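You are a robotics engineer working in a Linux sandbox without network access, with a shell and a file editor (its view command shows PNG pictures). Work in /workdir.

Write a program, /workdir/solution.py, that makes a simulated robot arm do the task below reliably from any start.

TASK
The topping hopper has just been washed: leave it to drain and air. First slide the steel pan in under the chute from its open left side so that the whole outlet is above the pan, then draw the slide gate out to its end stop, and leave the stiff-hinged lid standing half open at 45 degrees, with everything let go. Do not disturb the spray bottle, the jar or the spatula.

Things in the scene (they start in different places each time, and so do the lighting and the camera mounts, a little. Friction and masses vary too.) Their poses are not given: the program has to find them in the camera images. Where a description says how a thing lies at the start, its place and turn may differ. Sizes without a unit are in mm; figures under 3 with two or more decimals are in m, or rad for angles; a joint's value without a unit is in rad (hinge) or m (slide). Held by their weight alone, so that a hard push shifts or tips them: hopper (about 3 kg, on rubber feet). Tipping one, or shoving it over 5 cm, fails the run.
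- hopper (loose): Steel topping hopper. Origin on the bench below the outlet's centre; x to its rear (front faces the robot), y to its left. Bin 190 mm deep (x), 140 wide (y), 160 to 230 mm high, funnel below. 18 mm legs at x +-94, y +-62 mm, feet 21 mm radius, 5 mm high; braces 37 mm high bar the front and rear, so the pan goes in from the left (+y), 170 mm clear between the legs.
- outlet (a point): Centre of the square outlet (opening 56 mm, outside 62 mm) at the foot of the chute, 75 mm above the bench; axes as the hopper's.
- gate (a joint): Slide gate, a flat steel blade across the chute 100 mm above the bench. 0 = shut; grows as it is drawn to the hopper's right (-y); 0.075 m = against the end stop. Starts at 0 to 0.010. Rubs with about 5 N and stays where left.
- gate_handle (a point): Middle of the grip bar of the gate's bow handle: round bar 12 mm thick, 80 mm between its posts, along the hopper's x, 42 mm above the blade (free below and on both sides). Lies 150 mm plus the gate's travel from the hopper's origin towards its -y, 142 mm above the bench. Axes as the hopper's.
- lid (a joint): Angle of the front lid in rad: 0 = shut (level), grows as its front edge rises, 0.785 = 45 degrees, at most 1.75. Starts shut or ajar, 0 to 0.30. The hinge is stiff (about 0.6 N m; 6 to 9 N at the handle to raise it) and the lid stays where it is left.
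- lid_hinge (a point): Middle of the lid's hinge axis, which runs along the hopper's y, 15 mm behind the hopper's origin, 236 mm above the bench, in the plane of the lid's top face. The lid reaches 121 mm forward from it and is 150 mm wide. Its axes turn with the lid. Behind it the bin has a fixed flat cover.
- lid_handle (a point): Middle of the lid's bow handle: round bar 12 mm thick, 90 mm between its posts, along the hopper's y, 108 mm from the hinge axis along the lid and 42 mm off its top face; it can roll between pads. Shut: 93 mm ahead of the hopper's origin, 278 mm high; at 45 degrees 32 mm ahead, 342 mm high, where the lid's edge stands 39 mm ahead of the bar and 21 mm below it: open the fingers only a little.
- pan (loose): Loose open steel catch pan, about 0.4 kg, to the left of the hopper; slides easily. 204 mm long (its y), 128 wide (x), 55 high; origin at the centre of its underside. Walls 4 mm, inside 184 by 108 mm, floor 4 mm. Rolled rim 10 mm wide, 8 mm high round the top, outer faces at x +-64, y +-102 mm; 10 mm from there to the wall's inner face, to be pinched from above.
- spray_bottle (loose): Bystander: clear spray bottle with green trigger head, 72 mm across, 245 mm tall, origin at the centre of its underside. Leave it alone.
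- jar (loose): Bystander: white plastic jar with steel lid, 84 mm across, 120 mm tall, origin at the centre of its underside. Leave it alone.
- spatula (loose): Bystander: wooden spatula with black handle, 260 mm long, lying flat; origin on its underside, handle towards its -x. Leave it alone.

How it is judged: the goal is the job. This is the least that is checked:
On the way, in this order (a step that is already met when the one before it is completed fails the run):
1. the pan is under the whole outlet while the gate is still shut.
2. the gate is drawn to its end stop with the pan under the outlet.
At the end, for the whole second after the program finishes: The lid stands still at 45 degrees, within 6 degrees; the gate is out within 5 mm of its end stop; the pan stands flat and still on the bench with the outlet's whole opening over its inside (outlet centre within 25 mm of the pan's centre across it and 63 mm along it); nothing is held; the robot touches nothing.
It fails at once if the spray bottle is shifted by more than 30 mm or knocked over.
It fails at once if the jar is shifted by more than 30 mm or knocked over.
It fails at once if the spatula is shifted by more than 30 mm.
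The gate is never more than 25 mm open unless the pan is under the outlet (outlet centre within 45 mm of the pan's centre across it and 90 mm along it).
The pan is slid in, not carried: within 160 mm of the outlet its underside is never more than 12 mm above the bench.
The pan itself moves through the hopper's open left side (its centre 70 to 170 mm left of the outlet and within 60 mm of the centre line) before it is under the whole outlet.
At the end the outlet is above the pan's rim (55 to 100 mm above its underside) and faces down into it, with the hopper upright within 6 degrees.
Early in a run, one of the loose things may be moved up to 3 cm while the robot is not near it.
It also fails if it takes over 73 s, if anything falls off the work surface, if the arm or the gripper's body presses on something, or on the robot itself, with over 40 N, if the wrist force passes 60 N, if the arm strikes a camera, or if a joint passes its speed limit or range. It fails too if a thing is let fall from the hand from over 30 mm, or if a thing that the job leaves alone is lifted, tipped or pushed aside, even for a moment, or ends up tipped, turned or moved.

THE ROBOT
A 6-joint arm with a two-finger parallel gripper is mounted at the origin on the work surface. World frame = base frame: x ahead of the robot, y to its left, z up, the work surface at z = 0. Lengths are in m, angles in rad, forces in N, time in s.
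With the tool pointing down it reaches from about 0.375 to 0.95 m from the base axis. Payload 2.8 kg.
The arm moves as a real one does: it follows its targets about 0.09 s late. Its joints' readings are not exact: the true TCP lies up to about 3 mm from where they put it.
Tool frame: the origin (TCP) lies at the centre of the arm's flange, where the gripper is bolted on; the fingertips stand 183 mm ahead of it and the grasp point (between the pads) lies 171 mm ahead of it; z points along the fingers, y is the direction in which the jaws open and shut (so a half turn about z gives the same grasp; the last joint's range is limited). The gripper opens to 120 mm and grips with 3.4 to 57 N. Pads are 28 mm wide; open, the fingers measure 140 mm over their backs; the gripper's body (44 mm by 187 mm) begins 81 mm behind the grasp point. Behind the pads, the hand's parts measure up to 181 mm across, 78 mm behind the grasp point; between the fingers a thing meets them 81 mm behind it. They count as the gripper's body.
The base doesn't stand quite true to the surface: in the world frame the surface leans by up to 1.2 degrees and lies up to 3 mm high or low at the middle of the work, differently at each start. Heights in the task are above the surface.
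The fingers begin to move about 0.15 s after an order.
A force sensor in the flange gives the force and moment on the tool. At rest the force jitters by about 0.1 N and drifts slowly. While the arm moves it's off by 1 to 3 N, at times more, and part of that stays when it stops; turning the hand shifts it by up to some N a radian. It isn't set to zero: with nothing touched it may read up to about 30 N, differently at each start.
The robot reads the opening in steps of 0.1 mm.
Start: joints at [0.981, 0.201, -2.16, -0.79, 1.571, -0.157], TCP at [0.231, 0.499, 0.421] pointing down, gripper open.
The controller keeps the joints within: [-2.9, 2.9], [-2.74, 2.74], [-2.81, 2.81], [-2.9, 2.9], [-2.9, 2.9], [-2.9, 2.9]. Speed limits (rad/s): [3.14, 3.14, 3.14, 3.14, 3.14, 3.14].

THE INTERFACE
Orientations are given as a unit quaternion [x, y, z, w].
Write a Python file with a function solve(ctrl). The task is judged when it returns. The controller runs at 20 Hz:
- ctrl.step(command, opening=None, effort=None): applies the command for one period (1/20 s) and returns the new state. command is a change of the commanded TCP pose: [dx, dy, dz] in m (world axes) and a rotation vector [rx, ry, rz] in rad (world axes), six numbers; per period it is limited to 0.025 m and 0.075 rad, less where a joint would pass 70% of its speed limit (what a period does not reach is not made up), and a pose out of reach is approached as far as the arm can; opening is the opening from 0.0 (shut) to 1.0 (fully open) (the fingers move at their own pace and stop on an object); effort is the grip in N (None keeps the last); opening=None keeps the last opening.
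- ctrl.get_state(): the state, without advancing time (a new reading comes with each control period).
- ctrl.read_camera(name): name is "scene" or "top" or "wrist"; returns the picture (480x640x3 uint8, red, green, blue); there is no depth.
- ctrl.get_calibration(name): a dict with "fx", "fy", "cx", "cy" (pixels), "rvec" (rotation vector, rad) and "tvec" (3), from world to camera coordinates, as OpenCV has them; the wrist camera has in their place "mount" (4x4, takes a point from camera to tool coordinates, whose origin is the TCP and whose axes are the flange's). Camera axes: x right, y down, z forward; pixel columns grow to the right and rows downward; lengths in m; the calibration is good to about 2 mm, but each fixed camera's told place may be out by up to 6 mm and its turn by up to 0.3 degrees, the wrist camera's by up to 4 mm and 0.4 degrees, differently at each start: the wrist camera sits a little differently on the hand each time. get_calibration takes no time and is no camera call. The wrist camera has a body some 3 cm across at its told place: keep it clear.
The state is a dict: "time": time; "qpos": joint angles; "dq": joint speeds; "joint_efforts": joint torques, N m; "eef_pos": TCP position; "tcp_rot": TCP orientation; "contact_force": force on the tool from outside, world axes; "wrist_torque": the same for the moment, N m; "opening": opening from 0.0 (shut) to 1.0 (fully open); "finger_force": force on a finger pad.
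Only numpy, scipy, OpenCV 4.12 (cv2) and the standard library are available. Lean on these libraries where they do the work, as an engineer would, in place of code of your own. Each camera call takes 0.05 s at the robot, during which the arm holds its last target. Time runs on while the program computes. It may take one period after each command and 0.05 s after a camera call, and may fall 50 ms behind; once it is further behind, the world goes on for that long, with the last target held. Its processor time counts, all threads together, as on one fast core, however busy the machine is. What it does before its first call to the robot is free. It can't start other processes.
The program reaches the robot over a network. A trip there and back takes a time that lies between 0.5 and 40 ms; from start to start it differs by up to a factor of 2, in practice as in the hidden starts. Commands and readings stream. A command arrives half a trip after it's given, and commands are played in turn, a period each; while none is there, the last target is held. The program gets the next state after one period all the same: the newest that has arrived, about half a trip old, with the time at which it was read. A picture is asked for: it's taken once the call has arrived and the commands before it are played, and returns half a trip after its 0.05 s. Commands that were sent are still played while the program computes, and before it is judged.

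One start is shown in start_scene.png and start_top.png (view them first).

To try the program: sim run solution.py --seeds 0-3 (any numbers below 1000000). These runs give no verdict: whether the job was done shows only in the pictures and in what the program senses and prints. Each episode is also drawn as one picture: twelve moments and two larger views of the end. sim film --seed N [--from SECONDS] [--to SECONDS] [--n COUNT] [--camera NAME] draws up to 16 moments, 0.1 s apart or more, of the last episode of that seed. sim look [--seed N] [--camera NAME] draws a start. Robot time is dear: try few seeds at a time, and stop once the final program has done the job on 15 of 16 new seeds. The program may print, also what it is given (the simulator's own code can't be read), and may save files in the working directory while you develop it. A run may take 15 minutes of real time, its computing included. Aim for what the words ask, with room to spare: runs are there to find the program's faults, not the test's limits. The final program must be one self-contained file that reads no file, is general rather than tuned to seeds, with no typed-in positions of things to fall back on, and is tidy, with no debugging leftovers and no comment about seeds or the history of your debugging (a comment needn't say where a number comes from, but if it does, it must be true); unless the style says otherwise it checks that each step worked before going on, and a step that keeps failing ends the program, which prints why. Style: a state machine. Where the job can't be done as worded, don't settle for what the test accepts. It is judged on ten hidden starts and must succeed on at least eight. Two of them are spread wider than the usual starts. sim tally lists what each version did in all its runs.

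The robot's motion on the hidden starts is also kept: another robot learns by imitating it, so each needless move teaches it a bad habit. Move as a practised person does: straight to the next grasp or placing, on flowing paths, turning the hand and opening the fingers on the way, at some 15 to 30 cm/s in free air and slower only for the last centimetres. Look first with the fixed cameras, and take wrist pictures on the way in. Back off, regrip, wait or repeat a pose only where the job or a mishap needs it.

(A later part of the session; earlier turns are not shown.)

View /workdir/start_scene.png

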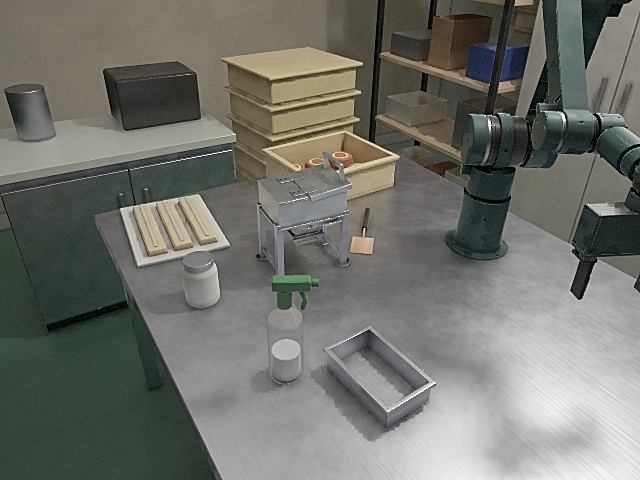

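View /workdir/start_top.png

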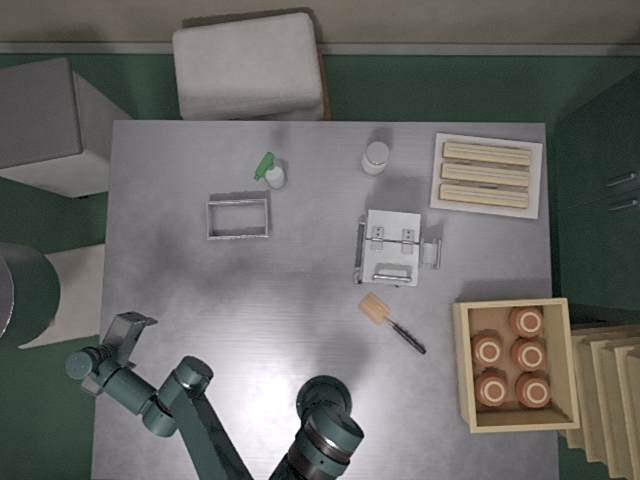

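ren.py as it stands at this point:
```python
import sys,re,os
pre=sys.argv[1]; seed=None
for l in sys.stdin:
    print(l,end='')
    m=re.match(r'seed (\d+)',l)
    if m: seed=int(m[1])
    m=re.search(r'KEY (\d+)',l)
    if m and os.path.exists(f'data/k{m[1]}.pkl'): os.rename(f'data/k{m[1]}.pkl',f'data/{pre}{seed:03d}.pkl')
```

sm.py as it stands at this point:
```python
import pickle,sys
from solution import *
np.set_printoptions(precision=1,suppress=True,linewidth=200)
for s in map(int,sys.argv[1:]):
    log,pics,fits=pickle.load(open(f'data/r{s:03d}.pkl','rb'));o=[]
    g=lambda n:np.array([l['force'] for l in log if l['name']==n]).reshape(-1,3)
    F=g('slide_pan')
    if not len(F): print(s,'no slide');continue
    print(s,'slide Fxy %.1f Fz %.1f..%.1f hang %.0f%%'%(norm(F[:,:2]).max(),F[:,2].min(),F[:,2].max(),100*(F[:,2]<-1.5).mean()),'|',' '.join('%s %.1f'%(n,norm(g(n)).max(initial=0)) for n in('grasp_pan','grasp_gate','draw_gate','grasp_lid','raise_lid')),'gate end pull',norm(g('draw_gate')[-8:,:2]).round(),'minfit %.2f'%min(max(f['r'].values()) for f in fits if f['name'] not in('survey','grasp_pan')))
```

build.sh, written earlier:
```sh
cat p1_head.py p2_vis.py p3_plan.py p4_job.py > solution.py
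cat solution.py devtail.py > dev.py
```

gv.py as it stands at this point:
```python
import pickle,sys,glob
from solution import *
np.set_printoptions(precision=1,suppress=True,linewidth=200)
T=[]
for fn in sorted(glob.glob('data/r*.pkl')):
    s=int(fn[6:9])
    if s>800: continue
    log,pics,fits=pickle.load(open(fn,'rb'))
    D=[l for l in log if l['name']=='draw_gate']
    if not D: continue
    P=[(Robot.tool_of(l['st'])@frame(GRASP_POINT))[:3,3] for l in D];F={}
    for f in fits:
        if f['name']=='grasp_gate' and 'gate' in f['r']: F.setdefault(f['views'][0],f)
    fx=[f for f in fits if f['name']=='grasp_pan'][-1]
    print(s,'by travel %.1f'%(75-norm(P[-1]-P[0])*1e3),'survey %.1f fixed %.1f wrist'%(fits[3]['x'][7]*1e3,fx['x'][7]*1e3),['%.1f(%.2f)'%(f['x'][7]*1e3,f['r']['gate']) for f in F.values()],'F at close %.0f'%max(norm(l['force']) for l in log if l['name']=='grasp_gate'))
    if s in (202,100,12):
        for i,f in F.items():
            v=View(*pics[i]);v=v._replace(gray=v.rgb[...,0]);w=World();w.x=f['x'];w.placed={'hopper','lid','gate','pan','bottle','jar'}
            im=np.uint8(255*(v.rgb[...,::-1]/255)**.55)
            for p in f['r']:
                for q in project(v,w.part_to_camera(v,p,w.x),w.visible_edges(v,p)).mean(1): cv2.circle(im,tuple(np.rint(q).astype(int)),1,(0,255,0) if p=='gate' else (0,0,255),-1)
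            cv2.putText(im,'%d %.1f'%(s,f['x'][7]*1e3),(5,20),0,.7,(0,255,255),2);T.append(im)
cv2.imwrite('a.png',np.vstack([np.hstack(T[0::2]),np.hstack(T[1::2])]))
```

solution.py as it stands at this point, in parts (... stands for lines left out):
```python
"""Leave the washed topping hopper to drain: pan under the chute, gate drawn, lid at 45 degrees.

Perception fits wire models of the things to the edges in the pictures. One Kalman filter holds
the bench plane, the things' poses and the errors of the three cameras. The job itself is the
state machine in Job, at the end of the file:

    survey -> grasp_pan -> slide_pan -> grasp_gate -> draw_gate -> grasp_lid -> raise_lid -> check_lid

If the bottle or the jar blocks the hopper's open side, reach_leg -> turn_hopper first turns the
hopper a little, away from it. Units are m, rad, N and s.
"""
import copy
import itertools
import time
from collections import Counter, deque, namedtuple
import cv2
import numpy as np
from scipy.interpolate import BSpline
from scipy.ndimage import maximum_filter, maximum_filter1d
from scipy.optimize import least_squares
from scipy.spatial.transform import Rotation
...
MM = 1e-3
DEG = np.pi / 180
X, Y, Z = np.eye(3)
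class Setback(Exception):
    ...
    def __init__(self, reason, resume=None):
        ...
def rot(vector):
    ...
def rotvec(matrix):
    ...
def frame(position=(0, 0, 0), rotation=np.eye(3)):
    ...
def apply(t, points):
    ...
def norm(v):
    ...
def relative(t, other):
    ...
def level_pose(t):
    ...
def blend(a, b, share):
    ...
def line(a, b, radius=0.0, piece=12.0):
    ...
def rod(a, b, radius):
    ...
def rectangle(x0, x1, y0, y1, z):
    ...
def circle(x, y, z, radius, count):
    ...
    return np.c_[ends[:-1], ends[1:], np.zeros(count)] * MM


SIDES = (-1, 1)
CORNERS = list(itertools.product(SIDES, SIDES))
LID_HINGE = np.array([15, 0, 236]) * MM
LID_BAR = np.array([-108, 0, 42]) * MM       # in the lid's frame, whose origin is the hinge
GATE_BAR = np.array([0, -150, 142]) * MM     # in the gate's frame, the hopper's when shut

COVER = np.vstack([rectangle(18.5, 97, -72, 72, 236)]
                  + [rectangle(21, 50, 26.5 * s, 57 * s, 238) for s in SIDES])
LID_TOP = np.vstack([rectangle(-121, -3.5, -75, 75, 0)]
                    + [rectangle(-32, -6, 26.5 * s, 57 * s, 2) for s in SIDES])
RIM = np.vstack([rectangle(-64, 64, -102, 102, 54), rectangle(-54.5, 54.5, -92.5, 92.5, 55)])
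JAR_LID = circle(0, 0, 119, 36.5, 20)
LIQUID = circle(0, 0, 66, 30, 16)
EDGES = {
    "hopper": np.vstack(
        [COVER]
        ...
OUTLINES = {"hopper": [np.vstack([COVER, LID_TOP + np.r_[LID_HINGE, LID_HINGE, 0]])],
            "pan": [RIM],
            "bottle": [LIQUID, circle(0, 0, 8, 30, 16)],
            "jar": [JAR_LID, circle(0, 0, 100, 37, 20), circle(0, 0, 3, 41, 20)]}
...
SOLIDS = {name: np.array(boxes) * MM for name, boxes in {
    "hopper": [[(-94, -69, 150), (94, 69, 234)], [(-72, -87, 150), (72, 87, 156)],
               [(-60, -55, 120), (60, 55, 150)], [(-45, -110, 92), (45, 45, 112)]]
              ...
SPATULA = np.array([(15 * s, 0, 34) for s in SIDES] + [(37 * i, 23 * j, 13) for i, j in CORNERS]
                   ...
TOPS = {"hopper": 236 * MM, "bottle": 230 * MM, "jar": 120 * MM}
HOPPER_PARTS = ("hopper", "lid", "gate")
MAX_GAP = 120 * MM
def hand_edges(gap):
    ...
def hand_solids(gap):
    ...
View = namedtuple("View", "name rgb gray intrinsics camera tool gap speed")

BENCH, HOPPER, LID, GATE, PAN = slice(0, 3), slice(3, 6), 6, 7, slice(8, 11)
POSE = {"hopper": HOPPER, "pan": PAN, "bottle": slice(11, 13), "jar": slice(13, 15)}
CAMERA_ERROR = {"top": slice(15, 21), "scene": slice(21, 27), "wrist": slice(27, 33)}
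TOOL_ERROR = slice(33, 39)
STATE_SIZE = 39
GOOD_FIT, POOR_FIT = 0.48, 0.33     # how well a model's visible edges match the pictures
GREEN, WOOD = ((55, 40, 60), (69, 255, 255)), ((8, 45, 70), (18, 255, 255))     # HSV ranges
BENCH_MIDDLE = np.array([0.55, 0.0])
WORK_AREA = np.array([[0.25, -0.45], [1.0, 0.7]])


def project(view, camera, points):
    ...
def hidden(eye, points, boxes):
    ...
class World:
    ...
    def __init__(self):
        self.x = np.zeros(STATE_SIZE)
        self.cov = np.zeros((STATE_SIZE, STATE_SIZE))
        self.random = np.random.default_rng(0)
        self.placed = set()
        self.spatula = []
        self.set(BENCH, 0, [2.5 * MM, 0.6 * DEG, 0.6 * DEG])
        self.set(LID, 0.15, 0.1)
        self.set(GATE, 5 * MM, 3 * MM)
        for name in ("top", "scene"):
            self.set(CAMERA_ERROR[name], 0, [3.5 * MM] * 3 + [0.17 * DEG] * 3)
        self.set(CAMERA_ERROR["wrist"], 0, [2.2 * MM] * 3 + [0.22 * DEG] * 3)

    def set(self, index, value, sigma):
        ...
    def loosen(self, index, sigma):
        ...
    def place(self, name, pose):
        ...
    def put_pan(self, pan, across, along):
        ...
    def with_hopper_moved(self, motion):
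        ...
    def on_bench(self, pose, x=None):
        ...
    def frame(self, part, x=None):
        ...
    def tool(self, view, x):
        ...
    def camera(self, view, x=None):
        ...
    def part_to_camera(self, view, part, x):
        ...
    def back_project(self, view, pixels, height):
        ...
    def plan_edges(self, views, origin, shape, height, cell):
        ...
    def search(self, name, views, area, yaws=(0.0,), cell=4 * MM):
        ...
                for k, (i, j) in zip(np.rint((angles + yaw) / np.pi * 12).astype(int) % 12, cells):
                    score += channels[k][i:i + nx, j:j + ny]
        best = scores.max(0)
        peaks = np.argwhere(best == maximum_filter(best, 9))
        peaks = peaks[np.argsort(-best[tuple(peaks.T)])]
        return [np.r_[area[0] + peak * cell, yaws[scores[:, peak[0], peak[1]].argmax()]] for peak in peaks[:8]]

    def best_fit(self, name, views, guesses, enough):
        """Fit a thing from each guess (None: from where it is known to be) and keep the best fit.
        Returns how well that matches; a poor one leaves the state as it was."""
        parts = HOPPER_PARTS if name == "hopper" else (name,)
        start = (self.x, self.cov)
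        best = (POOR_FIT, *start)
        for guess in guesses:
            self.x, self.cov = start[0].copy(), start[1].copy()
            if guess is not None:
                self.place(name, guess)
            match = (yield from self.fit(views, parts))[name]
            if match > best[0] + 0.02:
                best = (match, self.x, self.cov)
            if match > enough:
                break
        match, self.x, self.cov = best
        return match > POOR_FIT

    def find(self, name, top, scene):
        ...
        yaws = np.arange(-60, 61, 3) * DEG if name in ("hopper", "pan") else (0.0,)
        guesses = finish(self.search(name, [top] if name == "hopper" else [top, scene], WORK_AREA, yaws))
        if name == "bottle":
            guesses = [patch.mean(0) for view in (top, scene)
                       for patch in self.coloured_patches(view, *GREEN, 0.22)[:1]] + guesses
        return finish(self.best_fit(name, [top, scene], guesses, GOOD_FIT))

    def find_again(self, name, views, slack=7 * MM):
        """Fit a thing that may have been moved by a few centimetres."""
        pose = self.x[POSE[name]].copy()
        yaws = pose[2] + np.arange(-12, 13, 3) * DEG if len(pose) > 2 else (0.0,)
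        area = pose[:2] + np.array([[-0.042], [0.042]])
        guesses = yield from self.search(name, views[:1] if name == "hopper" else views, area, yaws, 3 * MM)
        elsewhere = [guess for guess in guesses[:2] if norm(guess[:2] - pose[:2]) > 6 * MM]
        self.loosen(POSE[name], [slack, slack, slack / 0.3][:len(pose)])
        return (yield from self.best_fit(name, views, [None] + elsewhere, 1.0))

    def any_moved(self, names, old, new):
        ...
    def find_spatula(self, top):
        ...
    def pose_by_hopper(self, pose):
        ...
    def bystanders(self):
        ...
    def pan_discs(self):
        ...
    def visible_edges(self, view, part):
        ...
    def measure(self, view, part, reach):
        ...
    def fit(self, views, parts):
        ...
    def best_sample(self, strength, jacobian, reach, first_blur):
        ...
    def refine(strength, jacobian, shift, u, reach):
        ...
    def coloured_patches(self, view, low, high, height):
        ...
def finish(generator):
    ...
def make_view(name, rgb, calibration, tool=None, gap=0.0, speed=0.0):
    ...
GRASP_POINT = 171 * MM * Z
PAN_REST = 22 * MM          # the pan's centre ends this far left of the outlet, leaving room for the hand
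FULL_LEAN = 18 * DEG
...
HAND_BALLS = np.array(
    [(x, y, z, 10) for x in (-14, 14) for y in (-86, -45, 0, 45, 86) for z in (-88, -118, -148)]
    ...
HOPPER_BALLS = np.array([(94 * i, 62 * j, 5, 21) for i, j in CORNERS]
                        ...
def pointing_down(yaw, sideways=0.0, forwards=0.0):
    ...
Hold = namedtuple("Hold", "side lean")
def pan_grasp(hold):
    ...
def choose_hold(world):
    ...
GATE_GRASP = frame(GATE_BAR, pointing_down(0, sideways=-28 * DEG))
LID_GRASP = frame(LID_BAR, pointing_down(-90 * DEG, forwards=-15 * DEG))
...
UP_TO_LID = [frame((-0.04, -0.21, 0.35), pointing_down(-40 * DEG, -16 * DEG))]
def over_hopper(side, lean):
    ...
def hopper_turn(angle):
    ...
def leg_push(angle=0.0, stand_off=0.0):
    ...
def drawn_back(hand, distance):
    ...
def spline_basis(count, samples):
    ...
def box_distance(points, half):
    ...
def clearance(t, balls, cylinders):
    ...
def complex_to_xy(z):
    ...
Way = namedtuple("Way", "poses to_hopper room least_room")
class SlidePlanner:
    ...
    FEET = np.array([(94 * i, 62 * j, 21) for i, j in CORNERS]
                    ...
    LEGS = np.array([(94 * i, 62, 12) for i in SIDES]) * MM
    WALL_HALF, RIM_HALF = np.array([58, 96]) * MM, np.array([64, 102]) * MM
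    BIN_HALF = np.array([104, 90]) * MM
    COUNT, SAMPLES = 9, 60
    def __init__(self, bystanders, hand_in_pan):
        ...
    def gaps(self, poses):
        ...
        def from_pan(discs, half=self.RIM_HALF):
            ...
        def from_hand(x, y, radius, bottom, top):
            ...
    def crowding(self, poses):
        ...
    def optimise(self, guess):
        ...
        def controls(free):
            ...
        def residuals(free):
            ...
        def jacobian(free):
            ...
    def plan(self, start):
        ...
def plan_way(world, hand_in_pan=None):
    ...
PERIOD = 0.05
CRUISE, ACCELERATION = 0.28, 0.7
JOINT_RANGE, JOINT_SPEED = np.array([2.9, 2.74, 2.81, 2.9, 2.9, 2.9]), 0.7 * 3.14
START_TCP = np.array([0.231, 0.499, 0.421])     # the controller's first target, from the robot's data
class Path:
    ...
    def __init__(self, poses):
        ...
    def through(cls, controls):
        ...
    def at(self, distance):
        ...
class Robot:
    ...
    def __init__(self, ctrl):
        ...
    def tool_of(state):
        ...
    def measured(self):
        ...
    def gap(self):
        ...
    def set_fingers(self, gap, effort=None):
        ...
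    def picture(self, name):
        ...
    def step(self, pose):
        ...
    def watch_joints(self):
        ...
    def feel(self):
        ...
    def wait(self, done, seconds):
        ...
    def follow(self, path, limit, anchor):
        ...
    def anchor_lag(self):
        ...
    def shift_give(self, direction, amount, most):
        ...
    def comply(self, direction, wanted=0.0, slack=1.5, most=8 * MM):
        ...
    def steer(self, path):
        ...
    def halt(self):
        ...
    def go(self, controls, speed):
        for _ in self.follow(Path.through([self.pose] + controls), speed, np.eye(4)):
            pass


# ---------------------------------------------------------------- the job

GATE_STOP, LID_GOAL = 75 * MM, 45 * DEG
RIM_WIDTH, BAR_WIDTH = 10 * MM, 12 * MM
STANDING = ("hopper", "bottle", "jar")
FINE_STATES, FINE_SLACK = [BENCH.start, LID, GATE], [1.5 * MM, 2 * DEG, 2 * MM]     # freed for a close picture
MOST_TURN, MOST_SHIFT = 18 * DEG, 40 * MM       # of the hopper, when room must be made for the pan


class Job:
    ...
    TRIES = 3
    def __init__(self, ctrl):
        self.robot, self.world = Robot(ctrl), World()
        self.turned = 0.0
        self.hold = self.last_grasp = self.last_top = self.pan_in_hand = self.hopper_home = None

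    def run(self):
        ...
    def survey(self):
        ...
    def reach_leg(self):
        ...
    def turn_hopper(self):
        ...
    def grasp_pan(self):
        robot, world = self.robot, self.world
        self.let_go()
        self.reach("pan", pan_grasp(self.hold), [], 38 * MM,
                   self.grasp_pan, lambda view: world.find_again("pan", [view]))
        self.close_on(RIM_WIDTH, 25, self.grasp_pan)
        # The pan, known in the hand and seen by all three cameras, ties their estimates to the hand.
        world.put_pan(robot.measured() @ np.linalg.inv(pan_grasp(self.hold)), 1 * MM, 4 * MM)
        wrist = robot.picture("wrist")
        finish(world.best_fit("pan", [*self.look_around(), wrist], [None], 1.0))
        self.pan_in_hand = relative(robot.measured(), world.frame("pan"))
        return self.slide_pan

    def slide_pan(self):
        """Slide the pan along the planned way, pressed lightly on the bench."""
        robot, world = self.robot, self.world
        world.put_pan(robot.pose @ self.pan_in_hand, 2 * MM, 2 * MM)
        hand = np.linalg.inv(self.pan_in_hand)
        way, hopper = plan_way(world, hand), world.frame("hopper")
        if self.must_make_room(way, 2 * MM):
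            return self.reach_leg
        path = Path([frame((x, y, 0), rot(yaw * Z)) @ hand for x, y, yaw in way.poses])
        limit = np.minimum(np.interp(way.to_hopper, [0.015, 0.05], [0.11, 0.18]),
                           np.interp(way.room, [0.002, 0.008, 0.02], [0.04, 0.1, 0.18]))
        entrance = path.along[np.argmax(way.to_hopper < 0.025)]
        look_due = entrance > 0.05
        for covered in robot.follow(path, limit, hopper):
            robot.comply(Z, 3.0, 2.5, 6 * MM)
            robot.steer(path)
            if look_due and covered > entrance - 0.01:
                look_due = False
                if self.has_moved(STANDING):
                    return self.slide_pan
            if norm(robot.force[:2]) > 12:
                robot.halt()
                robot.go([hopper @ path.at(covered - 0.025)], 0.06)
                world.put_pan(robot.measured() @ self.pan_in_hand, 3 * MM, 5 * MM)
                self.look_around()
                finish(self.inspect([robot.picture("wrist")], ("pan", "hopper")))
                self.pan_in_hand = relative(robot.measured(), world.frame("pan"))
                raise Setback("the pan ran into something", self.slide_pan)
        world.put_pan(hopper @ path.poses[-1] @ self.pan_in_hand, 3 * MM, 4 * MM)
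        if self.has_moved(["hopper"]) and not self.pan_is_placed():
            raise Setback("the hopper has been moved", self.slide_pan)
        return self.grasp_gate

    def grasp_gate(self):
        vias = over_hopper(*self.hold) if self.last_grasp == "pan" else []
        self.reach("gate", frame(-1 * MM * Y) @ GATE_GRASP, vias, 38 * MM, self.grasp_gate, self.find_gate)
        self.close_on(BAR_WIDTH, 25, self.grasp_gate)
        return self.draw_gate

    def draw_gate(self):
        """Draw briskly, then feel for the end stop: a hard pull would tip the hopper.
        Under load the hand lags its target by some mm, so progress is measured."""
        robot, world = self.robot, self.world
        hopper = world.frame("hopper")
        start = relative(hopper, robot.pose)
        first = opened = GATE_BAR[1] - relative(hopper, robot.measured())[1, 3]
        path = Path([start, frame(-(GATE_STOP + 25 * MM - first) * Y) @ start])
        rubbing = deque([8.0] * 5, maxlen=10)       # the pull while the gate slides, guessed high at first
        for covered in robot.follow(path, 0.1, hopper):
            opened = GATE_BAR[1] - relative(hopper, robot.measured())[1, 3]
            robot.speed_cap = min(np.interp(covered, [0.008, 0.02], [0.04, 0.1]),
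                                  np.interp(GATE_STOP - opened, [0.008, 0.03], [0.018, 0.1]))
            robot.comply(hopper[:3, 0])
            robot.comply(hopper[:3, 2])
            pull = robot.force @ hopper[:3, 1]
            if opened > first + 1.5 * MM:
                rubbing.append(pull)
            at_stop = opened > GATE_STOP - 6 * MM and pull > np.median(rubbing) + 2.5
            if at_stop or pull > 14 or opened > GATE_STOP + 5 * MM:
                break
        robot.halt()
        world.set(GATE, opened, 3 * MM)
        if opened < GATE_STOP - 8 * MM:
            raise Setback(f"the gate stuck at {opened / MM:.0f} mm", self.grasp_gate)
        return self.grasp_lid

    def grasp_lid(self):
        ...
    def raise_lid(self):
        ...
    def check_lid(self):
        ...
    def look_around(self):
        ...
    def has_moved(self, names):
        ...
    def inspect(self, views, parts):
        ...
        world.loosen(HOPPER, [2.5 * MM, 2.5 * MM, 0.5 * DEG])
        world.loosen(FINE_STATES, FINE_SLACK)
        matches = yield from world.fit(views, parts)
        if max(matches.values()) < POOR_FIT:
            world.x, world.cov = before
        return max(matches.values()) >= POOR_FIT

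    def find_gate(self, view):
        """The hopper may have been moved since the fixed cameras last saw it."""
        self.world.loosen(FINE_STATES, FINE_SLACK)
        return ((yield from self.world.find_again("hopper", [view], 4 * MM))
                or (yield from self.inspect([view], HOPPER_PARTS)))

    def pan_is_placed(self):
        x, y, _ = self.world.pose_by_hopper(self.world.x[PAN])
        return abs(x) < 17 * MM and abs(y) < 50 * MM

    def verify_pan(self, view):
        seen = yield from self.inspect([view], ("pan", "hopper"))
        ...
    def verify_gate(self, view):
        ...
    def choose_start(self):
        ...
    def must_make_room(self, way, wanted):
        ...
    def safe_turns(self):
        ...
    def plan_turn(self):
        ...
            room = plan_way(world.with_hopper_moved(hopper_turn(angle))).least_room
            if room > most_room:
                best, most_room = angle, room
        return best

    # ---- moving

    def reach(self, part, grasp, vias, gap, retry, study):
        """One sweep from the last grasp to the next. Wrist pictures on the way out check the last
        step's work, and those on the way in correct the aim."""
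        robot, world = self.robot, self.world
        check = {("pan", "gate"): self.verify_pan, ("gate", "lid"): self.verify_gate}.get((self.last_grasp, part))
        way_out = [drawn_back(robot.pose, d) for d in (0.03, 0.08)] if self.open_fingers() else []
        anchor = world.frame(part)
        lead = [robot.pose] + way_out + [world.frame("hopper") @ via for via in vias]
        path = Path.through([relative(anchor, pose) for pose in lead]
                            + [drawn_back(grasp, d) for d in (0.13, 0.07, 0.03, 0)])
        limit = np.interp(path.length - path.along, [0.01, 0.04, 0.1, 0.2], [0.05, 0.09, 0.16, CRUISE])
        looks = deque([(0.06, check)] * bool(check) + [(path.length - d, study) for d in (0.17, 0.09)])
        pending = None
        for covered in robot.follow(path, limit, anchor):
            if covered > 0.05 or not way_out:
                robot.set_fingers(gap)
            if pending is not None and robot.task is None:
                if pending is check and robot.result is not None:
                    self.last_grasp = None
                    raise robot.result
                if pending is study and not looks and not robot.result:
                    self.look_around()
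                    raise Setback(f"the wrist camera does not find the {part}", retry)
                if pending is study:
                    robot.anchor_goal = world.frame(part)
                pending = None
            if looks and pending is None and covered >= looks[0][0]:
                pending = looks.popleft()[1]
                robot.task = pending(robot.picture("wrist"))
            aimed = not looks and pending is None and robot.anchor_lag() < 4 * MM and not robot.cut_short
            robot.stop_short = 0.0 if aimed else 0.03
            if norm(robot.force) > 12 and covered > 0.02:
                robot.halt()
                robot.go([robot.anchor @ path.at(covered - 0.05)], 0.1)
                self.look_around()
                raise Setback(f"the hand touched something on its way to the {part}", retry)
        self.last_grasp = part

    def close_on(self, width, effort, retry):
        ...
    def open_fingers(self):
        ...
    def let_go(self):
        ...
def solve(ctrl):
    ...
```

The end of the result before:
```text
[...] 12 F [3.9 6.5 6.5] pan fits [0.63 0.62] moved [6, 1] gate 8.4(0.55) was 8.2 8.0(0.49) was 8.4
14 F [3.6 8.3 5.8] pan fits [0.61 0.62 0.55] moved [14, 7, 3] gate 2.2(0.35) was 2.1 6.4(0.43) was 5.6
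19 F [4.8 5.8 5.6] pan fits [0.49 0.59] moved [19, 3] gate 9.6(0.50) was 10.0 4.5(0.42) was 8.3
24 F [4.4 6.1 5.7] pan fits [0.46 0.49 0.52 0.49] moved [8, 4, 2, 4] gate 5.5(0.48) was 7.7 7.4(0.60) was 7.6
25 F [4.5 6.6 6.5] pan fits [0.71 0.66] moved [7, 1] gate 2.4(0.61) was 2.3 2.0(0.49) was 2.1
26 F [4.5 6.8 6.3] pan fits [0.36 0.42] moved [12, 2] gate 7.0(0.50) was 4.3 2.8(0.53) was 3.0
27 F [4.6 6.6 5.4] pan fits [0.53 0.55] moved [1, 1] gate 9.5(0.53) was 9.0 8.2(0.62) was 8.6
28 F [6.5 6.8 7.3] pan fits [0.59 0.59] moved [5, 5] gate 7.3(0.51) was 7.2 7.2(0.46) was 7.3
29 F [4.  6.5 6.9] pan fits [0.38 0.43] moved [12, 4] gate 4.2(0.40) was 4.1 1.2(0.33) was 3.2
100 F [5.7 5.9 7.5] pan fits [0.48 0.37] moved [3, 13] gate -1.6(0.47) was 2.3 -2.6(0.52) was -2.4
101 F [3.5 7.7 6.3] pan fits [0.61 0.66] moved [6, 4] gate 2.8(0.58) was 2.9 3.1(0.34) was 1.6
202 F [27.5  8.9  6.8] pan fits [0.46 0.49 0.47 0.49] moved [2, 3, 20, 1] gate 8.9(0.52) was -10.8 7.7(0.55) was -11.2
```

```bash
cd /workdir && python3 - <<'E'
def rep(a,b,n=1):
    global p
    assert p.count(a)==n,(a,p.count(a))
    p=p.replace(a,b)
p=open('p2_vis.py').read()
rep("GOOD_FIT, POOR_FIT = 0.48, 0.33     #","GOOD_FIT, FAIR_FIT, POOR_FIT = 0.48, 0.42, 0.33     #")
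rep('''    def best_fit(self, name, views, guesses, enough):
        """Fit a thing from each guess (None: from where it is known to be) and keep the best fit.
        Returns how well that matches; a poor one leaves the state as it was."""
''','''    def best_fit(self, name, views, guesses, enough=1.0, least=POOR_FIT):
        """Fit a thing from each guess (None: from where it is known to be) and keep the best fit.
        Returns whether one matched better than least; if none did, the state is left as it was."""
''')
rep('''        best = (POOR_FIT, *start)
''','''        best = (0.0, *start)
''')
rep("if match > best[0] + 0.02:","if match > max(least, best[0] + 0.02):")
rep("        return match > POOR_FIT\n","        return match > least\n")
rep("def find_again(self, name, views, slack=7 * MM):","def find_again(self, name, views, slack=7 * MM, least=FAIR_FIT):")
rep("np.arange(-12, 13, 3) * DEG if len(pose) > 2","np.arange(-6, 7, 3) * DEG if len(pose) > 2")
rep("[None] + elsewhere, 1.0))","[None] + elsewhere, least=least))")
rep('''        self.set(GATE, 5 * MM, 3 * MM)
''','''        self.set(GATE, GATE_AJAR / 2, 3 * MM)
''')
rep('''GATE_BAR = np''','''GATE_AJAR, GATE_STOP = 10 * MM, 75 * MM      # the most the gate is open at the start, and its end stop
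GATE_BAR = np''')
open('p2_vis.py','w').write(p)

p=open('p4_job.py').read()
rep("GATE_STOP, LID_GOAL = 75 * MM, 45 * DEG","LID_GOAL = 45 * DEG")
rep('''        self.turned = 0.0
''','''        self.turned, self.gate_at_most = 0.0, GATE_AJAR
''')
rep('''        self.reach("pan", pan_grasp(self.hold), [], 38 * MM,
                   self.grasp_pan, lambda view: world.find_again("pan", [view]))
''','''        self.reach("pan", pan_grasp(self.hold), [], 60 * MM, self.grasp_pan, self.find_pan, (0.15, 0.065))
''')
rep("wrist], [None], 1.0))","wrist], [None]))")
rep('''        vias = over_hopper(*self.hold) if self.last_grasp == "pan" else []
        self.reach("gate", frame(-1 * MM * Y) @ GATE_GRASP, vias, 38 * MM, self.grasp_gate, self.find_gate)
''','''        if self.gate_at_most == GATE_AJAR:      # its known range is a better guess than the fixed cameras'
            self.world.set(GATE, GATE_AJAR / 2, 2.5 * MM)
        vias = over_hopper(*self.hold) if self.last_grasp == "pan" else []
        self.reach("gate", frame(-1 * MM * Y) @ GATE_GRASP, vias, 46 * MM, self.grasp_gate, self.find_gate)
''')
rep('''        world.set(GATE, opened, 3 * MM)
''','''        world.set(GATE, opened, 3 * MM)
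        self.gate_at_most = GATE_STOP
''')
rep(p[p.index('    def find_gate(self, view):'):p.index('    def pan_is_placed')],'''    def find_pan(self, view):
        """The pan may have been moved. Where the wrist camera makes too little of it, the others help."""
        if (yield from self.world.find_again("pan", [view], least=POOR_FIT)):
            return True
        views = [self.robot.picture("top"), self.robot.picture("scene"), view]
        return (yield from self.world.find_again("pan", views, least=POOR_FIT))

    def find_gate(self, view):
        """The hopper may have been moved since the fixed cameras last saw it."""
        world = self.world
        world.loosen(FINE_STATES, FINE_SLACK)
        seen = ((yield from world.find_again("hopper", [view], 4 * MM))
                or (yield from self.inspect([view], HOPPER_PARTS)))
        world.x[GATE] = np.clip(world.x[GATE], 0, self.gate_at_most)
        return seen

''')
rep('''    def reach(self, part, grasp, vias, gap, retry, study):
        """One sweep from the last grasp to the next. Wrist pictures on the way out check the last
        step's work, and those on the way in correct the aim."""''','''    def reach(self, part, grasp, vias, gap, retry, study, look_from=(0.17, 0.09)):
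        """One sweep from the last grasp to the next. A wrist picture on the way out checks the last
        step's work, and those on the way in, at the distances in look_from, correct the aim."""''')
rep("for d in (0.17, 0.09)])","for d in look_from])")
rep('''            if norm(robot.force) > 12 and covered > 0.02:
                robot.halt()
                robot.go([robot.anchor @ path.at(covered - 0.05)], 0.1)
''','''            if covered > 0.02 and norm(robot.force) > np.interp(path.length - covered, [0.05, 0.12], [7, 12]):
                robot.halt()
                robot.go([robot.anchor @ path.at(covered - d) for d in (0.04, 0.08)], 0.15)
''')
open('p4_job.py','w').write(p)
E
sh build.sh; awk 'length>120' solution.py; OPENBLAS_NUM_THREADS=1 python3 - <<'E'
import pickle,glob
from solution import *
o=[]
for fn in sorted(glob.glob('data/r*.pkl')):
    log,pics,fits=pickle.load(open(fn,'rb'))
    for n in('grasp_pan','grasp_gate','grasp_lid'):
        L=[l for l in log if l['name']==n and l['speed']>0]
        if L: o.append(round(max(norm(l['force']) for l in L[-20:]),1))
print(sorted(o)[-8:])
E
sim run dev.py --seeds 202 2>&1 | python3 ren.py r; OPENBLAS_NUM_THREADS=1 python3 sm.py 202
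python3 - <<'E'
p=open('/workdir/dev.py').read()
p=p.replace("fits=[]\n","""fits=[];cnt=[0];fg=j.find_gate
    def find_gate(v):
        r=yield from fg(v); cnt[0]+=1
        if cnt[0]==2: j.world.x[7]-=.026
        return r
    j.find_gate=find_gate
""")
open('/workdir/fault.py','w').write(p)
E
sim run fault.py --seeds 202 2>&1 | python3 ren.py f
```

```text
[np.float64(4.1), np.float64(4.1), np.float64(4.2), np.float64(4.3), np.float64(4.3), np.float64(4.7), np.float64(4.7), np.float64(8.9)]
seed 202: ran (29.8 s, 1.82 s of it while the program computed)
  peaks (forces smoothed over 0.04 s; joint_speed as a share of its limit): {'wrist_N': 23.68, 'joint_speed': 0.47}
  printed:
       0.00 survey     hop [0. 0.] 0.0 z0.0 lid 8.6 gate 5.0 pan [0. 0. 0.] by [0. 0. 0. 0.] gap 120.0
       0.72 grasp_pan  hop [659.1  14.6] 0.5 z-1.1 lid 4.3 gate -1.2 pan [-148.9  233.5   13.3] by [  93.8  168.3  153.6 -138.6] gap 120.0
       4.03 slide_pan  hop [660.1   8. ] 0.6 z0.4 lid 4.3 gate -2.2 pan [-153.6  251.1   12.5] by [  94.   168.4  153.6 -138.9] gap 10.8
       4.21 reach_leg  hop [660.1   8. ] 0.6 z0.4 lid 4.3 gate -2.2 pan [-152.3  251.9   12.5] by [  94.   168.4  153.6 -138.9] gap 10.8
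       6.97 turn_hopper hop [660.   8.] 0.5 z0.5 lid 4.2 gate -2.8 pan [-152.4  251.9   12.5] by [  93.8  168.5  153.8 -138.5] gap 0.5
       9.60 grasp_pan  hop [659.   -9.4] 7.1 z0.5 lid 3.8 gate -4.1 pan [-119.4  284.7    5.9] by [ 115.8  174.4  140.  -137.3] gap 0.5
      12.94 slide_pan  hop [658.2  -8. ] 7.1 z0.3 lid 3.9 gate -4.6 pan [-119.7  287.3    5.3] by [ 115.7  174.4  140.3 -137.2] gap 10.8
      15.51 grasp_gate hop [658.2  -8. ] 7.1 z0.3 lid 3.9 gate -4.6 pan [ 0.9 25.  -1.8] by [ 115.7  174.4  140.3 -137.2] gap 10.8
      20.69 draw_gate  hop [655.9  -3.5] 6.9 z-0.6 lid 4.4 gate 8.0 pan [ 2.3 19.4 -1.2] by [ 116.8  170.2  142.3 -141.3] gap 11.4
      22.04 grasp_lid  hop [655.9  -3.5] 6.9 z-0.6 lid 4.4 gate 73.6 pan [ 2.3 19.4 -1.2] by [ 116.8  170.2  142.3 -141.3] gap 11.4
      25.82 raise_lid  hop [655.4  -2.4] 6.9 z-1.2 lid 4.4 gate 76.6 pan [ 2.7 18.3 -1.1] by [ 117.1  169.1  142.9 -142.3] gap 11.3
      27.43 check_lid  hop [655.4  -2.4] 6.9 z-1.2 lid 44.4 gate 76.6 pan [ 2.7 18.3 -1.1] by [ 117.1  169.1  142.9 -142.3] gap 11.3
    Done: pan 1 mm across and 22 mm along from the outlet, gate at 77.2 mm, lid at 43.6 degrees.
    KEY 13217798
seed 202 drawn, picture: /workdir/pics/film_65_202.png
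1 run
202 slide Fxy 4.4 Fz -3.8..17.1 hang 20% | grasp_pan 5.0 grasp_gate 8.7 draw_gate 13.6 grasp_lid 9.8 raise_lid 13.9 gate end pull [6. 5. 5. 5. 6. 6. 8. 9.] minfit 0.33
seed 202: ran (26.67 s, 2.64 s of it while the program computed)
  peaks (forces smoothed over 0.04 s; joint_speed as a share of its limit): {'wrist_N': 17.39, 'joint_speed': 0.43}
  printed:
       0.00 survey     hop [0. 0.] 0.0 z0.0 lid 8.6 gate 5.0 pan [0. 0. 0.] by [0. 0. 0. 0.] gap 120.0
       0.72 grasp_pan  hop [659.1  14.6] 0.5 z-1.1 lid 4.3 gate -1.2 pan [-148.9  233.5   13.3] by [  93.8  168.3  153.6 -138.6] gap 120.0
       4.03 slide_pan  hop [660.1   8. ] 0.6 z0.4 lid 4.3 gate -2.2 pan [-153.6  251.1   12.5] by [  94.   168.4  153.6 -138.9] gap 10.8
       4.21 reach_leg  hop [660.1   8. ] 0.6 z0.4 lid 4.3 gate -2.2 pan [-152.3  251.9   12.5] by [  94.   168.4  153.6 -138.9] gap 10.8
       6.97 turn_hopper hop [660.   8.] 0.5 z0.5 lid 4.2 gate -2.8 pan [-152.4  251.9   12.5] by [  93.8  168.5  153.8 -138.5] gap 0.5
       9.60 grasp_pan  hop [659.   -9.4] 7.1 z0.5 lid 3.8 gate -4.1 pan [-119.4  284.7    5.9] by [ 115.8  174.4  140.  -137.3] gap 0.5
      12.94 slide_pan  hop [658.2  -8. ] 7.1 z0.3 lid 3.9 gate -4.6 pan [-119.7  287.3    5.3] by [ 115.7  174.4  140.3 -137.2] gap 10.8
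      15.51 grasp_gate hop [658.2  -8. ] 7.1 z0.3 lid 3.9 gate -4.6 pan [ 0.9 25.  -1.8] by [ 115.7  174.4  140.3 -137.2] gap 10.8
    21.0 s, grasp_gate: the hand touched something on its way to the gate
      21.28 grasp_gate hop [656.8  -7.2] 6.3 z-0.1 lid 4.2 gate -18.1 pan [ 1.7 23.2 -0.6] by [ 114.4  174.9  143.4 -135.9] gap 46.0
    23.3 s, grasp_gate: the hand touched something on its way to the gate
      23.59 grasp_gate hop [653.   -4.8] 5.9 z0.3 lid 3.8 gate 7.7 pan [ 5.  20.5 -0.1] by [ 116.5  173.2  148.3 -136.2] gap 46.0
    25.0 s, grasp_gate: the hand touched something on its way to the gate
    Stopped, the job is not done: the hand touched something on its way to the gate
    KEY 13217798
seed 202 drawn, picture: /workdir/pics/film_66_202.png
1 run
```

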